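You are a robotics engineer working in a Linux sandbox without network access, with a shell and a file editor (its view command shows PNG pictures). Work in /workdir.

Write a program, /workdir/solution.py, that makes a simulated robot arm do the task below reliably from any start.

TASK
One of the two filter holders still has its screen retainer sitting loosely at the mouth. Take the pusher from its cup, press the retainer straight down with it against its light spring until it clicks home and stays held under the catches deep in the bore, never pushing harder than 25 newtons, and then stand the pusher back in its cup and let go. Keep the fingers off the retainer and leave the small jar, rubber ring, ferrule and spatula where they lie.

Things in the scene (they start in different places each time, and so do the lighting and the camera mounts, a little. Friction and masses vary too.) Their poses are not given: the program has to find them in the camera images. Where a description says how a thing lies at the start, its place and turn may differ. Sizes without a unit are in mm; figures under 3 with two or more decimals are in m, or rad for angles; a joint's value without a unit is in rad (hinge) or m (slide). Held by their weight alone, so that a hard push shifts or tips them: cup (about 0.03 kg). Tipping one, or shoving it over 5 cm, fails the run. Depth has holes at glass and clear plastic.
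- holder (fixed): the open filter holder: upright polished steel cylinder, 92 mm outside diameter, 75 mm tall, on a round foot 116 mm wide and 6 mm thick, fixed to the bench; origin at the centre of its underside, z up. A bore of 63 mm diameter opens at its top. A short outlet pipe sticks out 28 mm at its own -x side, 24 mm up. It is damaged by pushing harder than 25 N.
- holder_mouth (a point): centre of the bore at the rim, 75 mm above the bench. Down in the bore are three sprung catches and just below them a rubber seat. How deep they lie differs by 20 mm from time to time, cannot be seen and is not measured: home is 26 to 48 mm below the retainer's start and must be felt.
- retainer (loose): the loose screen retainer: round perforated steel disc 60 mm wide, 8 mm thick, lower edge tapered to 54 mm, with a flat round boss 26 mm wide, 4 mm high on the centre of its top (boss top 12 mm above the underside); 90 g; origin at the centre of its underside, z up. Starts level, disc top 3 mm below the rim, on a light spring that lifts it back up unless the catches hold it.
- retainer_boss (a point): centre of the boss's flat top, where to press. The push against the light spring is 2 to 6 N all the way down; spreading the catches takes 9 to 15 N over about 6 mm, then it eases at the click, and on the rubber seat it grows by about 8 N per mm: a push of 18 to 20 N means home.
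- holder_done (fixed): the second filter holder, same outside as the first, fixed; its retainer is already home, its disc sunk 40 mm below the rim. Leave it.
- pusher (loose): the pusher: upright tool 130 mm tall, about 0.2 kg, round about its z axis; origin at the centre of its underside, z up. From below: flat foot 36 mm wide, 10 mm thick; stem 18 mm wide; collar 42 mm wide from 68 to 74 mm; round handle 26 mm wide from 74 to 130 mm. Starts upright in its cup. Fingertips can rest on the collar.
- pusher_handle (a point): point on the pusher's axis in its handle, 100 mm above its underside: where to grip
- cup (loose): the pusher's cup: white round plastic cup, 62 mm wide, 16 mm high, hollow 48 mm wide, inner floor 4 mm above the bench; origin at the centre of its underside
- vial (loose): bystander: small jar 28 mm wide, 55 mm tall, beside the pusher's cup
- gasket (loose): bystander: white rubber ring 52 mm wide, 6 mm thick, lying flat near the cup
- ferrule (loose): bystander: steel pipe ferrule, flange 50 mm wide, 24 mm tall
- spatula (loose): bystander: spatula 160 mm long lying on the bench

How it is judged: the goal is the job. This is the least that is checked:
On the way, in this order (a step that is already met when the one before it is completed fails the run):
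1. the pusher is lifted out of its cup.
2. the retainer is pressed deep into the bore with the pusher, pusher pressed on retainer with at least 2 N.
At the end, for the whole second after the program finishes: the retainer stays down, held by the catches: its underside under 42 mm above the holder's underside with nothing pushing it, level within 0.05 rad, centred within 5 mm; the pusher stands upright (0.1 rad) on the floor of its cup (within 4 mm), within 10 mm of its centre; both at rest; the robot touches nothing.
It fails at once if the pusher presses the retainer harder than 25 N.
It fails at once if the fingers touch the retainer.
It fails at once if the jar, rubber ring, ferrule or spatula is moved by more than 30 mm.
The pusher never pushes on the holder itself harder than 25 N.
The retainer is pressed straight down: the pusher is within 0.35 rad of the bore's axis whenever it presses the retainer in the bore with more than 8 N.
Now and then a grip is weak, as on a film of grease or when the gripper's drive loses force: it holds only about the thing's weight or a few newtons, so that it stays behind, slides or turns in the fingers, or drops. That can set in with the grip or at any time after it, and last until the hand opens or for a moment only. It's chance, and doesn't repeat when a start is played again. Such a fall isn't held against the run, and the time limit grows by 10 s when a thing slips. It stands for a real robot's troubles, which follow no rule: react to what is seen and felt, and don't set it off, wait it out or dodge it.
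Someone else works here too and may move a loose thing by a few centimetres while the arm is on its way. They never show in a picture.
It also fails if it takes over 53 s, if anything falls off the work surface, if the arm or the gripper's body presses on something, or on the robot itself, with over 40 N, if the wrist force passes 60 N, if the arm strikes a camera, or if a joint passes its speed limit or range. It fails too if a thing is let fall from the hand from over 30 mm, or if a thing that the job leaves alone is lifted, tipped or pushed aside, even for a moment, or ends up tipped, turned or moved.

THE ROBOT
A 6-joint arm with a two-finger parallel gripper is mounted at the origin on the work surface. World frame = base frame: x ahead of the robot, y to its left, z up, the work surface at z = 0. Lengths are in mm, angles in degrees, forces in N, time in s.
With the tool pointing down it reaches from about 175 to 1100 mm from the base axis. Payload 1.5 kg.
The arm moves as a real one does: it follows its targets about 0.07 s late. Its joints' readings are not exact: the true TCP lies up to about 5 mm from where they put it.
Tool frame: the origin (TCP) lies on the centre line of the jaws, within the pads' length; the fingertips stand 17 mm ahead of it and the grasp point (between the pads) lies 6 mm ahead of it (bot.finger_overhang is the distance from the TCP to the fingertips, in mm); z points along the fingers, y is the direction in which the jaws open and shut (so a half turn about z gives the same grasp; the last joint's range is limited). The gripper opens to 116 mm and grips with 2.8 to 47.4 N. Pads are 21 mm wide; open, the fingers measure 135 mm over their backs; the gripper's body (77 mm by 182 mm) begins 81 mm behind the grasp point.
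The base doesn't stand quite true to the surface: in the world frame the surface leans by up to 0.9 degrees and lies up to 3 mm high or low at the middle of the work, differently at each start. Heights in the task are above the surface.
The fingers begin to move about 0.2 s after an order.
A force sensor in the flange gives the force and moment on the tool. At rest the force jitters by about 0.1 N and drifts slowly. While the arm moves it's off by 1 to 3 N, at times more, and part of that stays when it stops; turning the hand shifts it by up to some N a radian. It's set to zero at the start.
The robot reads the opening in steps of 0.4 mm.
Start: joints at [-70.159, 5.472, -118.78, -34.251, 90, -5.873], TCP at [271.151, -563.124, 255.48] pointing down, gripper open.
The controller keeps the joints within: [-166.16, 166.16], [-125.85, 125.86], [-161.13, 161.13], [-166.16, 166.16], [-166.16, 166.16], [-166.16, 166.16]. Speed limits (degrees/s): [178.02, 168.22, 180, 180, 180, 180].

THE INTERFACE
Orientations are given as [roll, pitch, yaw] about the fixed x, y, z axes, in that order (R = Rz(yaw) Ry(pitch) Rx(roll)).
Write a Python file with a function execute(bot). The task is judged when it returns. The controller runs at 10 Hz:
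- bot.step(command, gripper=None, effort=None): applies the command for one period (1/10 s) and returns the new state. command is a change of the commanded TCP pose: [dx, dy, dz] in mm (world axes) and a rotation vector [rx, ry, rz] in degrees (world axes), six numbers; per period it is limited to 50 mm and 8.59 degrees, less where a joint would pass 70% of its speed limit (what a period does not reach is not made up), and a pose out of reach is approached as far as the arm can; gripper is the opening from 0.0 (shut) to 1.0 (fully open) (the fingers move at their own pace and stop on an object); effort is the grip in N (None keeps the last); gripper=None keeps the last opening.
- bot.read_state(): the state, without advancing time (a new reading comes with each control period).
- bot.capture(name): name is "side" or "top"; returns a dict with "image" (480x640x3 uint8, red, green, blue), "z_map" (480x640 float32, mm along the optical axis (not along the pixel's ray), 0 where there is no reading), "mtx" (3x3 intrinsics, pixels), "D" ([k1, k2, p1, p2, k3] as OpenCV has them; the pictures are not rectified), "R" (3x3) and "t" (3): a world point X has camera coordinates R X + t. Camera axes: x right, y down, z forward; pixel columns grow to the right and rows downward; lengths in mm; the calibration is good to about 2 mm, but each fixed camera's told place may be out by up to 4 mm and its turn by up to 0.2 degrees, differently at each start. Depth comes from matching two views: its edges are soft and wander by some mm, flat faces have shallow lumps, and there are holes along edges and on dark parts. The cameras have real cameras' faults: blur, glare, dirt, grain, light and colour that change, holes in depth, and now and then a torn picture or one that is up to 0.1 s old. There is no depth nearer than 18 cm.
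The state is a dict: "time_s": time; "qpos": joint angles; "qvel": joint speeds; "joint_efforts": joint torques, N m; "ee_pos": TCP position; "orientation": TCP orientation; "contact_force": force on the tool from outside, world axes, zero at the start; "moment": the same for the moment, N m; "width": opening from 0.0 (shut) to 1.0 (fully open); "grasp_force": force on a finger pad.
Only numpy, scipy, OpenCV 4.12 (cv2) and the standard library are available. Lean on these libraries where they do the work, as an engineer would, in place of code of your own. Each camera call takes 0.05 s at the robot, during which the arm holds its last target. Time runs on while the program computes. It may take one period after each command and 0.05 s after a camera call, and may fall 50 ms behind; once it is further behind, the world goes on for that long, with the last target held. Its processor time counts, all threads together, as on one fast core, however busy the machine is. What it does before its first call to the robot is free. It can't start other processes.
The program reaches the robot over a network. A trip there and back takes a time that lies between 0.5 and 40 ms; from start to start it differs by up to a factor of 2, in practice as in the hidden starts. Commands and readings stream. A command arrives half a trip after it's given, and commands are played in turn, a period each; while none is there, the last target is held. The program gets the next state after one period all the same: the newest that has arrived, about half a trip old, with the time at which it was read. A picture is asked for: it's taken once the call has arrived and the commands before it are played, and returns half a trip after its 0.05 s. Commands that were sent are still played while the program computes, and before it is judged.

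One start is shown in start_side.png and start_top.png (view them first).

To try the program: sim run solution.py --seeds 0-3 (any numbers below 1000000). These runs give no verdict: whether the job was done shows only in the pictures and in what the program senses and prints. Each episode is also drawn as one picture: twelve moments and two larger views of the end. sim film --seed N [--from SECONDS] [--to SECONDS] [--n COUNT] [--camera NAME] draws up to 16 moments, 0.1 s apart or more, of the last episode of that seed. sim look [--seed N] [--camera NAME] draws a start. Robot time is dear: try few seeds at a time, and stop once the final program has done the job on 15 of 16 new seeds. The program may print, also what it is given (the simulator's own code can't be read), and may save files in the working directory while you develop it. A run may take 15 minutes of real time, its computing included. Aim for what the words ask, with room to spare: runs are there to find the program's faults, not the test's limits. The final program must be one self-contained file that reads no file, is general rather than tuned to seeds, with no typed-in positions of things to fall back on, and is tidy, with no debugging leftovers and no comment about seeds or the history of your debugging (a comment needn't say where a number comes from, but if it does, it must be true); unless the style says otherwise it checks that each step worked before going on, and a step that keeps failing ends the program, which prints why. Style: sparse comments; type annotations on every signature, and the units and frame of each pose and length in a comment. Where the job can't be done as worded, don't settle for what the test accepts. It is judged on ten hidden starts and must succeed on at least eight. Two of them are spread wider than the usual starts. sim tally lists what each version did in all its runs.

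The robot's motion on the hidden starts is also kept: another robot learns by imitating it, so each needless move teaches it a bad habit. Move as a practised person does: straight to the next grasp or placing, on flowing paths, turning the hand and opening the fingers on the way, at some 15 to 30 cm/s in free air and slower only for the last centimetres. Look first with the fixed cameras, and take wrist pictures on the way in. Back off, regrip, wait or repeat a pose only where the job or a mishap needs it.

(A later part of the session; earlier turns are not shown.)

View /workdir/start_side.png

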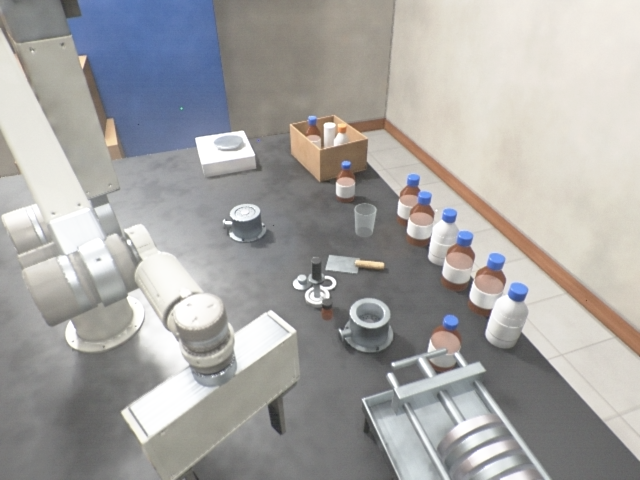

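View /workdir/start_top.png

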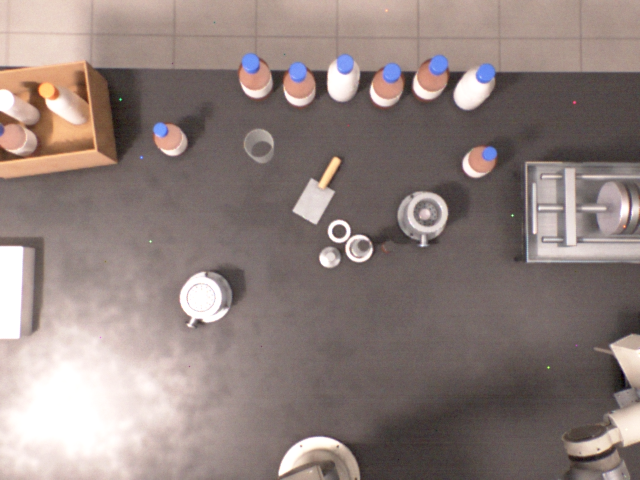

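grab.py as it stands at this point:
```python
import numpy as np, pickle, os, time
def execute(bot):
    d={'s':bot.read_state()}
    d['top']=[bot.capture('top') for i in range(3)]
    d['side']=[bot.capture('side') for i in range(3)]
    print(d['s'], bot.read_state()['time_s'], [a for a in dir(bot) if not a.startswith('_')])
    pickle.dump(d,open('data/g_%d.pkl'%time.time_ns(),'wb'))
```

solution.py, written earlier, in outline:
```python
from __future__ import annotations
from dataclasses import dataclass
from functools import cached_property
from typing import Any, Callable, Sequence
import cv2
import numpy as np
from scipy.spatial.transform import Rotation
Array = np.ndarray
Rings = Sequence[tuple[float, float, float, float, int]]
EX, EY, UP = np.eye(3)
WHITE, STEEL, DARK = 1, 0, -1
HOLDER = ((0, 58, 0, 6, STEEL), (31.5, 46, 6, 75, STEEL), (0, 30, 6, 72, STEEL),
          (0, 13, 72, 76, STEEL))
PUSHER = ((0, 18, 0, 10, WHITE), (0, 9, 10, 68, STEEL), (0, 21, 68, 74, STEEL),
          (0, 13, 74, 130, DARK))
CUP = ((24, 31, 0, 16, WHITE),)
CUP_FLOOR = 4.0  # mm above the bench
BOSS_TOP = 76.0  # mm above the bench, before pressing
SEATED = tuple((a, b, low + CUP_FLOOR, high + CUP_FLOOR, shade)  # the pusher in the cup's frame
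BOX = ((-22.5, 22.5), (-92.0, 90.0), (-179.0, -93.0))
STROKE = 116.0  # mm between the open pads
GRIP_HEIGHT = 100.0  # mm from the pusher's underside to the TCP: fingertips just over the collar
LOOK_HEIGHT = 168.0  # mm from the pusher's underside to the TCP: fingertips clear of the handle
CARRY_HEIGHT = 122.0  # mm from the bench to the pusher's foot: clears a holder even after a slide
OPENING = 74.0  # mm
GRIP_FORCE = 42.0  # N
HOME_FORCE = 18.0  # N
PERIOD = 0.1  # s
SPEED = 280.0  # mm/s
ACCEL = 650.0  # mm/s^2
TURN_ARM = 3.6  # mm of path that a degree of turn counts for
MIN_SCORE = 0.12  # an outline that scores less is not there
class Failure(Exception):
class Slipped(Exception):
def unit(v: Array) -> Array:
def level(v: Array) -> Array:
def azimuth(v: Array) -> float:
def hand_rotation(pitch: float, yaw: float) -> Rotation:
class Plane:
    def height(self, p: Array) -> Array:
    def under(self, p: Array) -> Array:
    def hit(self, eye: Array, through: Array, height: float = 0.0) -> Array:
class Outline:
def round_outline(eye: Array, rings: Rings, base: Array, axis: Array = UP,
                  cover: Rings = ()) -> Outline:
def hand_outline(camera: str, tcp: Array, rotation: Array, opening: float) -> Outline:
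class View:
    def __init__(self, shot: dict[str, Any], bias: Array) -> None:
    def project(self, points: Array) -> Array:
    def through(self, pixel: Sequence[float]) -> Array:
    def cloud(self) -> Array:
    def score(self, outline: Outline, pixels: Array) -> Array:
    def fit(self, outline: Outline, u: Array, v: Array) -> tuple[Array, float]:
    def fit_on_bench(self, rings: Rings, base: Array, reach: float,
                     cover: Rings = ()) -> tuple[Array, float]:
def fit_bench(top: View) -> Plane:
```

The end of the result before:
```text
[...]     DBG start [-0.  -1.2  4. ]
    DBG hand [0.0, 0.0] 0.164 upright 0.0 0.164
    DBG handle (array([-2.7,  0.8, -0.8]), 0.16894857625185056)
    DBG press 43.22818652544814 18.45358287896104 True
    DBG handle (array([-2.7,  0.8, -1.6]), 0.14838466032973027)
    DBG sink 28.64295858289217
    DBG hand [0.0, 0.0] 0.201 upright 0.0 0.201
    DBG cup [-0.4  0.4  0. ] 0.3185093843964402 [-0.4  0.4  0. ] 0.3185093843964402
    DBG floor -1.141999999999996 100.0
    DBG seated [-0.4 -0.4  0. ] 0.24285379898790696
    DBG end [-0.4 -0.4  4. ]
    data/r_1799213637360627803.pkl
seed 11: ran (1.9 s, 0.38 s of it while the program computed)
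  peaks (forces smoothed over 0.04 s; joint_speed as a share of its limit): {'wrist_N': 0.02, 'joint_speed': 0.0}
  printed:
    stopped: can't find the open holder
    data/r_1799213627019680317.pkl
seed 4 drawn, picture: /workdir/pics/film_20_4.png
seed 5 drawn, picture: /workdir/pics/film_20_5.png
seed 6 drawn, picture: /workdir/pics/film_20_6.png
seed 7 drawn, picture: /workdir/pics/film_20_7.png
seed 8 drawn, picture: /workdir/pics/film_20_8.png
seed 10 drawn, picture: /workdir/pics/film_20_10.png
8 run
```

```bash
cd /workdir; cat > t7.py <<'E'
from solution import *
import pickle,glob,time
np.set_printoptions(precision=1,suppress=True,linewidth=200)
rows=[]
for f in ('data/r_1799213622255859059.pkl','data/r_1799213627019680317.pkl'):
    c=pickle.load(open(f,'rb'))['cap'][0][1];top=View(c,np.zeros(3));bench=fit_bench(top);h=bench.height(top.cloud)
    rims = ring_share(top, np.abs(h - 72) < 17, 33, 43) - ring_share(top, h > 40, 58, 72)
    for p in peaks(rims,3,.2):
        g=bench.under(bench.hit(top.eye, top.through(p), BOSS_TOP));b,s=top.fit_on_bench(HOLDER,g,14);print(p,rims[p[::-1]],b,s,retainer_sink(top,bench,b))
    k=cv2.applyColorMap(np.clip(np.nan_to_num(h+10)*255/150,0,255).astype(np.uint8),cv2.COLORMAP_TURBO);k[top.depth==0]=0
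    rows.append(np.hstack([c['image'][...,::-1],k]))
cv2.imwrite('pics/e.png',cv2.resize(np.vstack(rows),None,fx=1.5,fy=1.5))
E
python3 t7.py
```

View /workdir/pics/e.png

```text
(418, 258) 0.8728448 [ 517.3 -204.7    2.4] 0.3083793763556097 28.32431224612953
(196, 242) 0.8633249 [570.8 306.3  -1. ] 0.17157604553573985 nan
(22, 287) 0.3987534 [490.6 689.4  -2.4] 0.014188442502757831 -4.987241223161028
(437, 323) 0.8377193 [ 367.6 -234.1  -10.3] 0.18068140129784077 28.88831618653471
(235, 241) 0.7719298 [557.1 230.7 -12.4] 0.16253231951384156 -2.9410291159968125
(29, 283) 0.53627956 [448.  714.3 -15.8] 0.017696240828252156 1.427502774924534
```

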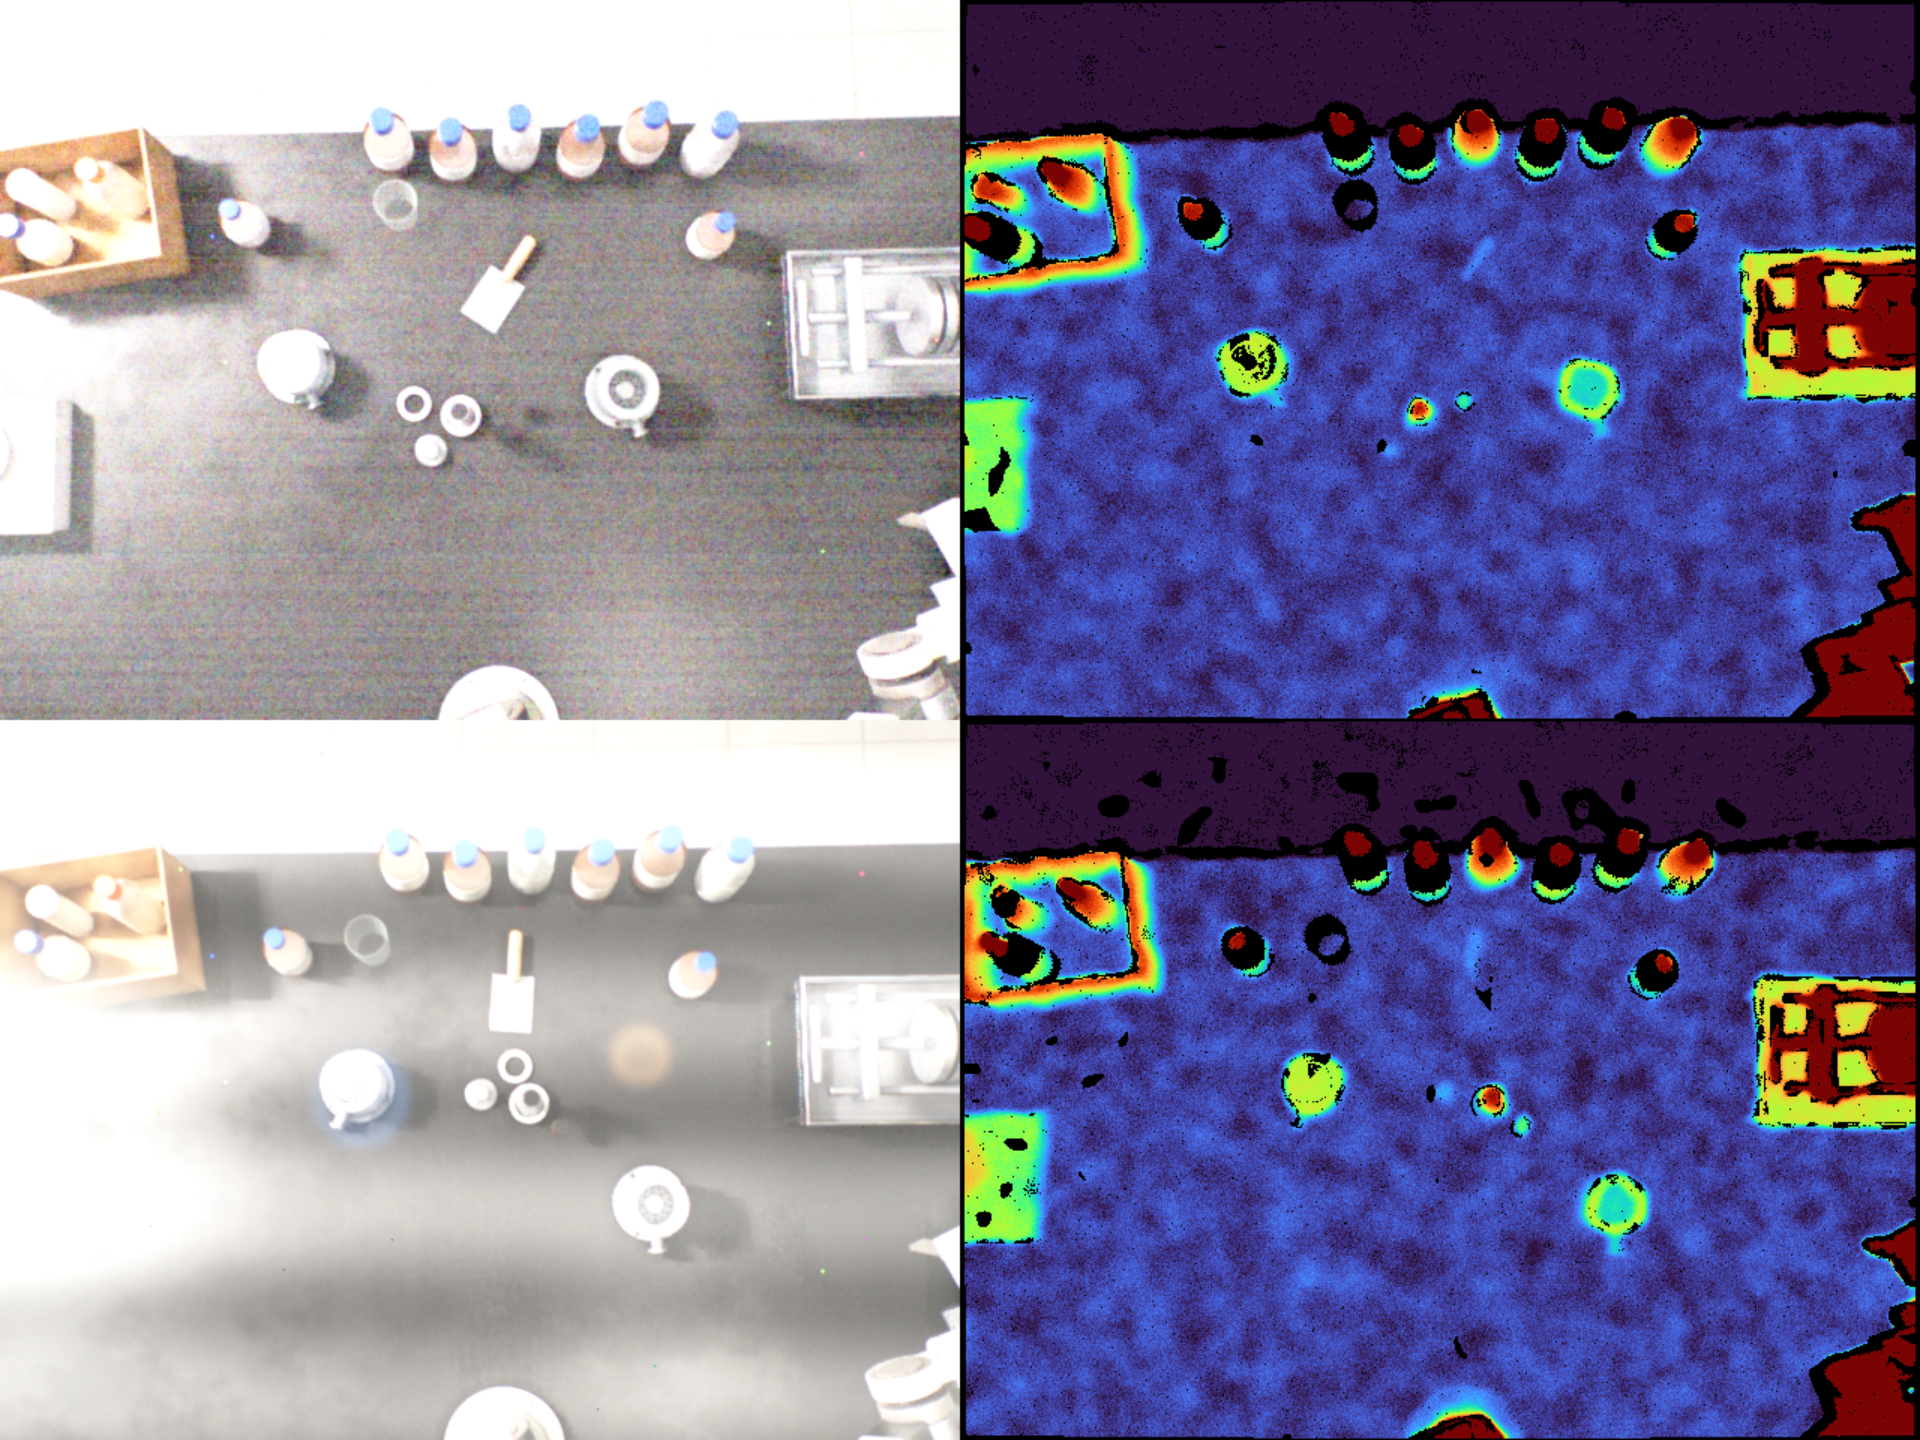

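```bash
cd /workdir; cat > lg.py <<'E'
import pickle,sys,numpy as np
np.set_printoptions(precision=1,suppress=True,linewidth=200)
L=pickle.load(open(sys.argv[1],'rb'));a,b=map(float,sys.argv[2:4])
for c,g,st in L['st']:
    if a<=st['time_s']<=b: print('%.2f'%st['time_s'],c[:3],st['ee_pos'],st['contact_force'],round(st['width']*116,1),round(st['grasp_force'],1))
E
python3 lg.py data/r_1799213623240237813.pkl 2.5 20; sed -i 's/range(3)/range(1)/g; /print/d' grab.py; sim run grab.py --seeds 100-131 | tail -1
```

```text
2.52 [ 7.2 14.2 -9.4] [501.6 -96.3 201. ] [ 1.9 -0.5  0.4] 74.1 0.0
2.62 [  4.5   8.9 -10.5] [508.2 -83.6 191.5] [ 2.1 -0.   0.1] 74.1 0.0
2.72 [ 1.9  3.8 -9.4] [513.  -76.9 181.6] [1.8 0.  0.3] 74.1 0.0
2.82 [ 0.4  0.7 -5.8] [516.  -75.2 173.1] [ 2.4 -0.3  0.2] 74.1 0.0
2.92 [ 0.   0.1 -2.4] [517.5 -75.6 168.5] [ 2.4 -0.3 -0.1] 74.1 0.0
3.24 [ 0.2  0.5 -2.7] [518.8 -76.  167.7] [ 2.  -0.6  0.7] 74.1 0.0
3.34 [ 0.4  1.1 -8.2] [520.9 -76.4 165.7] [ 1.4 -0.4  0.8] 74.1 0.0
3.44 [  0.3   0.9 -12.6] [522.9 -75.7 157.3] [ 1.9 -0.7  1. ] 74.1 0.0
3.54 [  0.1   0.4 -12.9] [522.3 -74.5 143. ] [ 2.4 -0.8  0.2] 74.1 0.0
3.64 [  0.    0.1 -12.3] [521.5 -73.9 128.8] [ 1.9 -0.2 -0.3] 74.1 0.0
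3.74 [ 0.  0. -9.] [521.2 -73.8 116.7] [ 2.4 -0.7 -0.3] 74.1 0.0
3.84 [ 0.   0.  -5.4] [520.4 -73.6 107.9] [ 1.7 -0.7 -0.2] 74.1 0.0
3.94 [ 0.   0.  -1.8] [519.6 -73.4 103.2] [ 1.8 -0.4  0.1] 74.1 0.0
4.04 [0. 0. 0.] [519.5 -73.3 102.4] [ 2.2 -0.7  1.1] 74.1 0.0
4.14 [0. 0. 0.] [519.5 -73.  102.4] [ 2.1 -0.7  0.3] 74.1 0.0
4.24 [0. 0. 0.] [519.4 -72.7 102.3] [ 2.2 -0.6  0.4] 66.9 0.0
4.34 [0. 0. 0.] [519.2 -72.7 102.1] [ 2.2 -0.5  0.7] 54.5 0.0
4.44 [0. 0. 0.] [519.1 -72.6 102.1] [ 2.1 -0.6  0.5] 41.4 0.0
4.54 [0. 0. 0.] [519.1 -72.6 102.1] [ 2.3 -0.4  0.6] 28.6 0.0
4.64 [0. 0. 0.] [519.  -72.6 102. ] [ 2.6 -0.7  0. ] 25.2 42.0
4.74 [0. 0. 3.] [519.  -72.7 102.2] [ 2.  -0.1 -2.5] 25.2 42.0
4.84 [0.  0.  8.9] [518.2 -72.4 105.4] [ 1.8  0.1 -3.2] 25.6 27.0
4.94 [ 0.   0.  14.9] [515.6 -71.7 114.4] [ 2.   0.1 -3.1] 25.6 26.6
5.04 [ 0.   0.  20.8] [513.  -71.  129.2] [ 2.4  0.7 -4.2] 25.6 26.6
5.14 [ 0.   0.  21.9] [513.  -71.  150.5] [ 2.8  0.  -2.2] 25.6 26.6
5.24 [-0.7 -1.2 18.1] [514.3 -71.4 173.3] [ 2.2 -0.6 -1.6] 25.6 26.6
5.34 [-2.9 -4.9 14.1] [514.3 -71.9 191.5] [ 2.7  0.9 -2.7] 25.6 26.6
5.44 [-5.1 -8.5  9.6] [511.3 -76.2 204.3] [ 2.3  0.3 -2.7] 25.6 26.6
5.54 [ -7.4 -12.3   5.5] [506.1 -86.1 213. ] [ 2.6  0.7 -2.6] 25.6 26.6
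5.64 [ -9.7 -16.2   1.2] [ 501.4 -102.1  220.7] [ 2.1  0.5 -1.8] 25.6 26.6
5.74 [-12.6 -21.2   0. ] [ 493.7 -121.5  224.4] [ 2.8  1.2 -1.8] 25.6 26.6
5.84 [-13.7 -23.    0. ] [ 480.1 -143.4  223.6] [ 2.3  0.2 -1.2] 25.6 26.6
5.94 [-12.6 -21.2   0. ] [ 465.8 -166.2  222.8] [ 1.2  0.2 -2.7] 25.6 26.6
6.04 [-10.7 -17.9  -0.2] [ 453.5 -187.1  222.9] [ 3.2 -0.9 -2.5] 25.6 26.6
6.14 [ -8.6 -14.4  -2.2] [ 443.2 -204.3  222.2] [ 2.2 -0.2 -1.9] 25.6 26.6
6.24 [ -6.2 -10.3  -4.9] [ 434.2 -217.   219.5] [ 1.5  0.2 -2.8] 25.6 26.6
6.34 [-3.2 -5.4 -7. ] [ 429.3 -226.5  215.6] [ 2.2 -0.5 -1.3] 25.6 26.6
6.44 [-0.7 -1.2 -5.5] [ 426.  -230.2  206.9] [ 2.4 -0.3 -2.4] 25.6 26.6
6.54 [-0.  -0.1 -2. ] [ 424.5 -230.1  199.4] [ 2.3 -0.4 -2.9] 25.6 26.6
6.70 [ 0.  0. -3.] [ 425.1 -230.5  197.5] [ 2.2 -0.2 -1.4] 25.6 26.6
6.80 [ 0.   0.  -7.5] [ 426.2 -231.3  195.3] [ 1.9 -0.8 -1.2] 25.6 26.6
6.90 [ 0.   0.  -7.6] [ 425.7 -230.9  186.9] [ 2.  -0.3 -2.5] 25.6 26.6
7.00 [ 0.   0.  -4.9] [ 424.5 -230.   177.7] [ 2.2 -0.1 -2.7] 25.6 26.6
7.10 [ 0.  0. -3.] [ 424.2 -229.8  172.7] [ 2.2 -0.5 -2.3] 25.6 26.6
7.20 [ 0.  0. -3.] [ 425.  -230.4  171.1] [ 1.4 -0.1 -0.3] 25.6 26.6
7.30 [ 0.  0. -3.] [ 425.6 -230.8  169.2] [ 1.5 -0.3 -0.4] 25.6 26.6
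7.40 [ 0.  0. -3.] [ 425.5 -230.8  166.2] [ 2.3 -0.8 -0. ] 25.6 26.6
7.50 [ 0.   0.  -1.8] [ 425.4 -230.7  163.2] [ 3.1 -0.3 -0. ] 25.6 26.6
7.60 [ 0.   0.  -1.8] [ 425.3 -230.6  161.2] [ 2.4 -0.5 -0.4] 25.6 26.6
7.70 [ 0.   0.  -1.8] [ 425.3 -230.6  159.5] [ 2.2 -0.8  0. ] 25.6 26.6
7.80 [ 0.   0.  -1.8] [ 425.3 -230.6  157.8] [ 2.1 -0.2  0.5] 25.6 26.6
7.90 [ 0.   0.  -1.8] [ 425.2 -230.6  155.9] [ 2.6 -0.2  0.5] 25.6 26.6
8.00 [ 0.   0.  -1.8] [ 425.2 -230.6  154.1] [ 3.  -0.3  0.1] 25.6 26.6
8.10 [ 0.   0.  -1.8] [ 425.2 -230.6  152.2] [2.7 0.1 0.7] 25.6 26.6
8.20 [ 0.   0.  -1.8] [ 425.  -230.8  150.4] [ 2.4 -0.2  0.7] 25.6 26.6
8.30 [ 0.   0.  -1.8] [ 425.  -230.9  148.6] [ 2.9 -0.1  0.9] 25.6 26.6
8.40 [ 0.   0.  -1.8] [ 425.  -230.9  146.8] [ 3.2 -0.1  0.7] 25.6 26.6
8.50 [ 0.   0.  -1.8] [ 425.  -230.9  145. ] [3.  0.  1.2] 25.6 26.6
8.60 [ 0.   0.  -1.8] [ 425.  -230.8  143.1] [2.7 0.3 1.4] 25.6 26.6
8.70 [ 0.   0.  -1.8] [ 425.  -230.8  141.3] [ 3.2 -0.4  1.5] 25.6 26.6
8.80 [ 0.   0.  -1.8] [ 425.  -230.8  139.5] [ 2.7 -0.1  1.6] 25.6 26.6
8.90 [ 0.   0.  -1.8] [ 425.1 -231.   137.9] [ 2.4 -0.4  3.1] 25.6 26.6
9.00 [ 0.   0.  -1.8] [ 425.2 -231.   136.2] [ 2.3 -0.5  2.9] 25.6 26.6
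9.10 [ 0.   0.  -1.8] [ 425.1 -230.9  134.3] [ 2.1 -0.4  3.2] 25.6 26.6
9.20 [ 0.   0.  -0.9] [ 425.  -230.9  132.6] [ 3.1 -0.5  3.1] 25.6 26.6
9.30 [ 0.   0.  -0.9] [ 425.  -230.9  131.7] [ 2.8 -0.6  3.6] 25.6 26.6
9.40 [ 0.   0.  -0.9] [ 425.3 -231.   131.2] [1.7 0.4 6.8] 25.6 27.2
9.50 [ 0.   0.  -0.7] [ 425.4 -231.1  130.6] [1.2 0.1 7.5] 25.6 26.8
9.60 [ 0.   0.  -0.6] [ 425.4 -231.2  130. ] [1.2 0.3 8.6] 25.6 26.7
9.70 [ 0.   0.  -0.6] [ 425.5 -231.2  129.5] [1.  0.9 9. ] 25.6 26.7
9.80 [ 0.   0.  -0.6] [ 425.6 -231.3  129. ] [0.9 1.  9.7] 25.6 26.7
9.90 [ 0.   0.  -0.5] [ 425.6 -231.3  128.5] [0.6 1.3 9.7] 25.6 26.7
10.00 [ 0.   0.  -0.5] [ 425.6 -231.3  128. ] [1.  0.8 8.9] 25.6 26.6
10.10 [ 0.   0.  -0.6] [ 425.6 -231.3  127.4] [1.7 0.7 7.5] 25.6 26.5
10.20 [ 0.   0.  -0.6] [ 425.5 -231.2  126.7] [2.5 0.2 6.2] 25.6 26.6
10.30 [ 0.   0.  -0.7] [ 425.5 -231.2  126.1] [2.  0.2 6.4] 25.6 26.5
10.40 [ 0.   0.  -0.7] [ 425.4 -231.2  125.2] [ 2.8 -0.3  4.5] 25.6 26.4
10.50 [ 0.   0.  -0.8] [ 425.1 -230.9  124.1] [3.1 0.2 1.7] 25.6 26.3
10.60 [ 0.  0. -1.] [ 424.2 -230.3  122.3] [ 2.  -0.4 -2. ] 25.6 26.3
10.70 [ 0.   0.  -1.2] [ 423.7 -229.9  120.6] [ 1.6 -0.2  0.4] 25.6 26.7
10.80 [ 0.   0.  -1.1] [ 424.4 -230.4  120.3] [0.4 0.6 6.2] 25.6 27.4
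10.90 [ 0.   0.  -0.7] [ 424.8 -230.8  119.9] [-0.6  1.   9.6] 25.6 27.1
11.00 [ 0.   0.  -0.5] [ 425.1 -231.   119.6] [-0.8  1.3 11.4] 25.6 27.0
11.10 [ 0.   0.  -0.4] [ 425.4 -231.2  119.4] [-0.9  1.6 12.8] 25.6 26.9
11.20 [ 0.   0.  -0.3] [ 425.5 -231.3  119.2] [-1.1  1.7 13.9] 25.6 26.9
11.30 [ 0.   0.  -0.3] [ 425.7 -231.4  119.1] [-1.5  1.9 15.1] 25.6 26.8
11.40 [ 0.   0.  -0.2] [ 425.8 -231.5  119. ] [-1.4  2.1 15.4] 25.6 26.8
11.56 [0.  0.  3.1] [ 425.8 -231.5  118.9] [-1.6  2.  15.9] 25.6 26.7
11.66 [0.  0.  9.3] [ 424.7 -230.7  120.5] [ 3.4 -1.5  1.4] 25.6 23.0
11.76 [ 0.   0.  15.5] [ 420.5 -227.6  126.4] [ 1.3 -0.6 -3.9] 25.6 26.6
11.86 [ 0.   0.  21.2] [ 418.6 -226.2  141.4] [ 1.6 -1.  -3.3] 25.6 26.6
11.96 [ 0.4  0.7 19.6] [ 419.6 -227.   163.3] [ 1.8 -0.3 -1.8] 25.6 26.6
12.06 [ 2.6  4.3 15.6] [ 421.5 -227.5  184. ] [ 2.3 -0.5 -1.9] 25.6 26.6
12.16 [ 4.8  8.  10.6] [ 424.8 -223.7  199. ] [ 1.7 -1.  -1.4] 25.6 26.6
12.26 [ 7.3 12.1  6.2] [ 430.4 -214.8  208.4] [ 1.7 -0.9 -1.7] 25.6 26.6
12.36 [10.2 16.9  1.7] [ 439.8 -201.3  214.5] [ 2.  -0.7 -1.5] 25.6 26.6
12.46 [13.2 21.9  0. ] [ 451.4 -183.1  217.8] [ 1.7 -1.  -1.7] 25.6 26.6
12.56 [14.  23.2  0. ] [ 464.5 -160.4  218.3] [ 1.4 -0.8 -2.6] 25.6 26.6
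12.66 [12.4 20.5  0. ] [ 477.6 -137.3  217.6] [ 2.4 -0.8 -2.6] 25.6 26.6
12.76 [10.3 17.  -0.4] [ 489.1 -117.2  217. ] [ 2.5  0.1 -2. ] 25.6 26.6
12.86 [ 8.2 13.6 -4. ] [ 498.6 -101.1  215.7] [ 2.5 -0.1 -2.3] 25.6 26.6
12.96 [ 6.  10.  -8.5] [507.1 -88.8 211.6] [ 2.3 -0.9 -1.8] 25.6 26.6
13.06 [  3.7   6.1 -13.1] [514.  -80.3 202.9] [ 1.8  0.3 -2. ] 25.6 26.6
13.16 [  1.3   2.1 -13.9] [520.  -76.1 191.9] [ 2.   0.5 -2.3] 25.6 26.6
13.26 [  0.1   0.1 -10.1] [522.6 -75.1 179.9] [ 1.7  0.1 -2.8] 25.6 26.6
13.36 [ 0.  0. -6.] [521.6 -74.8 169.6] [ 2.2  0.1 -2.8] 25.6 26.6
13.46 [ 0.   0.  -2.1] [520.3 -74.5 163.7] [ 2.1 -0.1 -2.4] 25.6 26.6
13.72 [ 0.1  0.  -3. ] [520.5 -74.5 162.8] [ 2.1 -0.2 -1.9] 25.6 26.6
13.82 [ 0.2  0.  -8.9] [521.3 -74.8 159.6] [ 2.1 -0.1 -1.3] 25.6 26.6
13.93 [  0.1   0.  -10.6] [521.  -74.7 149.3] [ 2.1 -0.  -1.1] 25.6 26.6
14.03 [  0.    0.  -10.6] [519.7 -74.3 136.3] [ 1.9 -0.6 -2.5] 25.6 26.6
14.12 [ 0.   0.  -8.8] [519.2 -74.2 125.1] [ 1.4  0.1 -2. ] 25.6 26.6
14.22 [ 0.   0.  -4.9] [519.  -74.1 117. ] [ 2.   0.3 -2.2] 25.6 26.6
14.32 [ 0.   0.  -2.5] [519.2 -74.1 113.2] [ 2.1 -0.5 -2.4] 25.6 26.6
14.43 [ 0.   0.  -2.5] [520.  -73.9 112. ] [ 2.1 -0.4 -1.8] 25.6 26.6
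14.53 [ 0.   0.  -2.5] [520.5 -73.9 110.4] [ 1.8 -0.3 -1.4] 25.6 26.6
14.62 [ 0.   0.  -2.5] [520.3 -73.9 107.8] [ 2.3  0.  -1.9] 25.6 26.6
14.72 [ 0.   0.  -1.8] [520.  -73.8 105. ] [ 2.  -0.3 -1.5] 25.6 26.6
14.82 [ 0.   0.  -1.3] [519.9 -73.8 103. ] [ 1.8 -0.2 -1.5] 25.6 26.6
14.93 [ 0.   0.  -0.9] [519.9 -73.8 102. ] [ 2.  -0.6 -1.5] 25.6 26.6
15.03 [ 0.   0.  -0.8] [520.  -73.8 101.3] [ 1.8 -0.2 -1.3] 25.6 26.6
15.12 [ 0.   0.  -0.8] [520.1 -73.8 100.6] [ 1.6 -0.6 -1.8] 25.6 26.6
15.22 [ 0.   0.  -0.8] [520.  -73.8  99.8] [ 1.5 -0.4 -1.5] 25.6 26.6
15.32 [ 0.   0.  -0.8] [520.  -73.8  98.9] [ 2.  -0.2 -2.2] 25.6 26.6
15.43 [ 0.   0.  -0.8] [520.  -73.8  98.1] [ 2.3 -0.3 -2.2] 25.6 26.6
15.53 [ 0.   0.  -0.8] [520.  -73.8  97.2] [ 1.8 -0.2 -2.1] 25.6 26.6
15.62 [ 0.   0.  -0.8] [520.  -73.8  96.4] [ 1.8 -0.4 -1.9] 25.6 26.6
15.72 [ 0.   0.  -0.8] [520.  -73.8  95.6] [ 2.  -0.4 -2. ] 25.6 26.6
15.82 [ 0.   0.  -0.8] [520.5 -74.   95.3] [ 1.2 -0.8  2.7] 25.6 26.6
15.93 [0. 0. 0.] [520.7 -74.   95. ] [-0.8 -0.1  8.2] 25.6 27.4
16.02 [0. 0. 0.] [520.7 -74.   95. ] [-0.5 -0.4  7.3] 25.6 26.7
16.12 [0. 0. 0.] [520.7 -74.   95. ] [ 2.3 -0.3  2.7] 32.7 1.0
16.23 [0. 0. 0.] [520.6 -74.   94.9] [ 1.8 -0.4  0.1] 45.1 0.0
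16.32 [0.  0.  2.9] [520.6 -74.   94.9] [ 1.9 -0.4  0.1] 57.9 0.0
16.43 [0.  0.  8.6] [518.7 -73.5  95.7] [ 2.8 -0.6 -0.9] 70.3 0.0
16.52 [ 0.   0.  14.3] [516.6 -72.9 104.4] [ 2.1 -0.3 -0.7] 73.7 0.0
16.62 [ 0.   0.  16.6] [514.5 -72.3 118.7] [ 1.7 -0.1 -0.6] 74.1 0.0
16.73 [ 0.  0. 13.] [514.5 -72.3 135.2] [ 2.3 -0.3  0.1] 74.1 0.0
16.82 [0.  0.  9.3] [515.6 -72.6 148.7] [ 1.4 -0.6  0.3] 74.1 0.0
16.93 [0.  0.  5.6] [516.5 -72.9 157.6] [ 2.1 -0.3  0.2] 74.1 0.0
17.02 [0.  0.  1.9] [518.1 -73.3 163.4] [ 1.7 -0.5  0.6] 74.1 0.0
32 run
```

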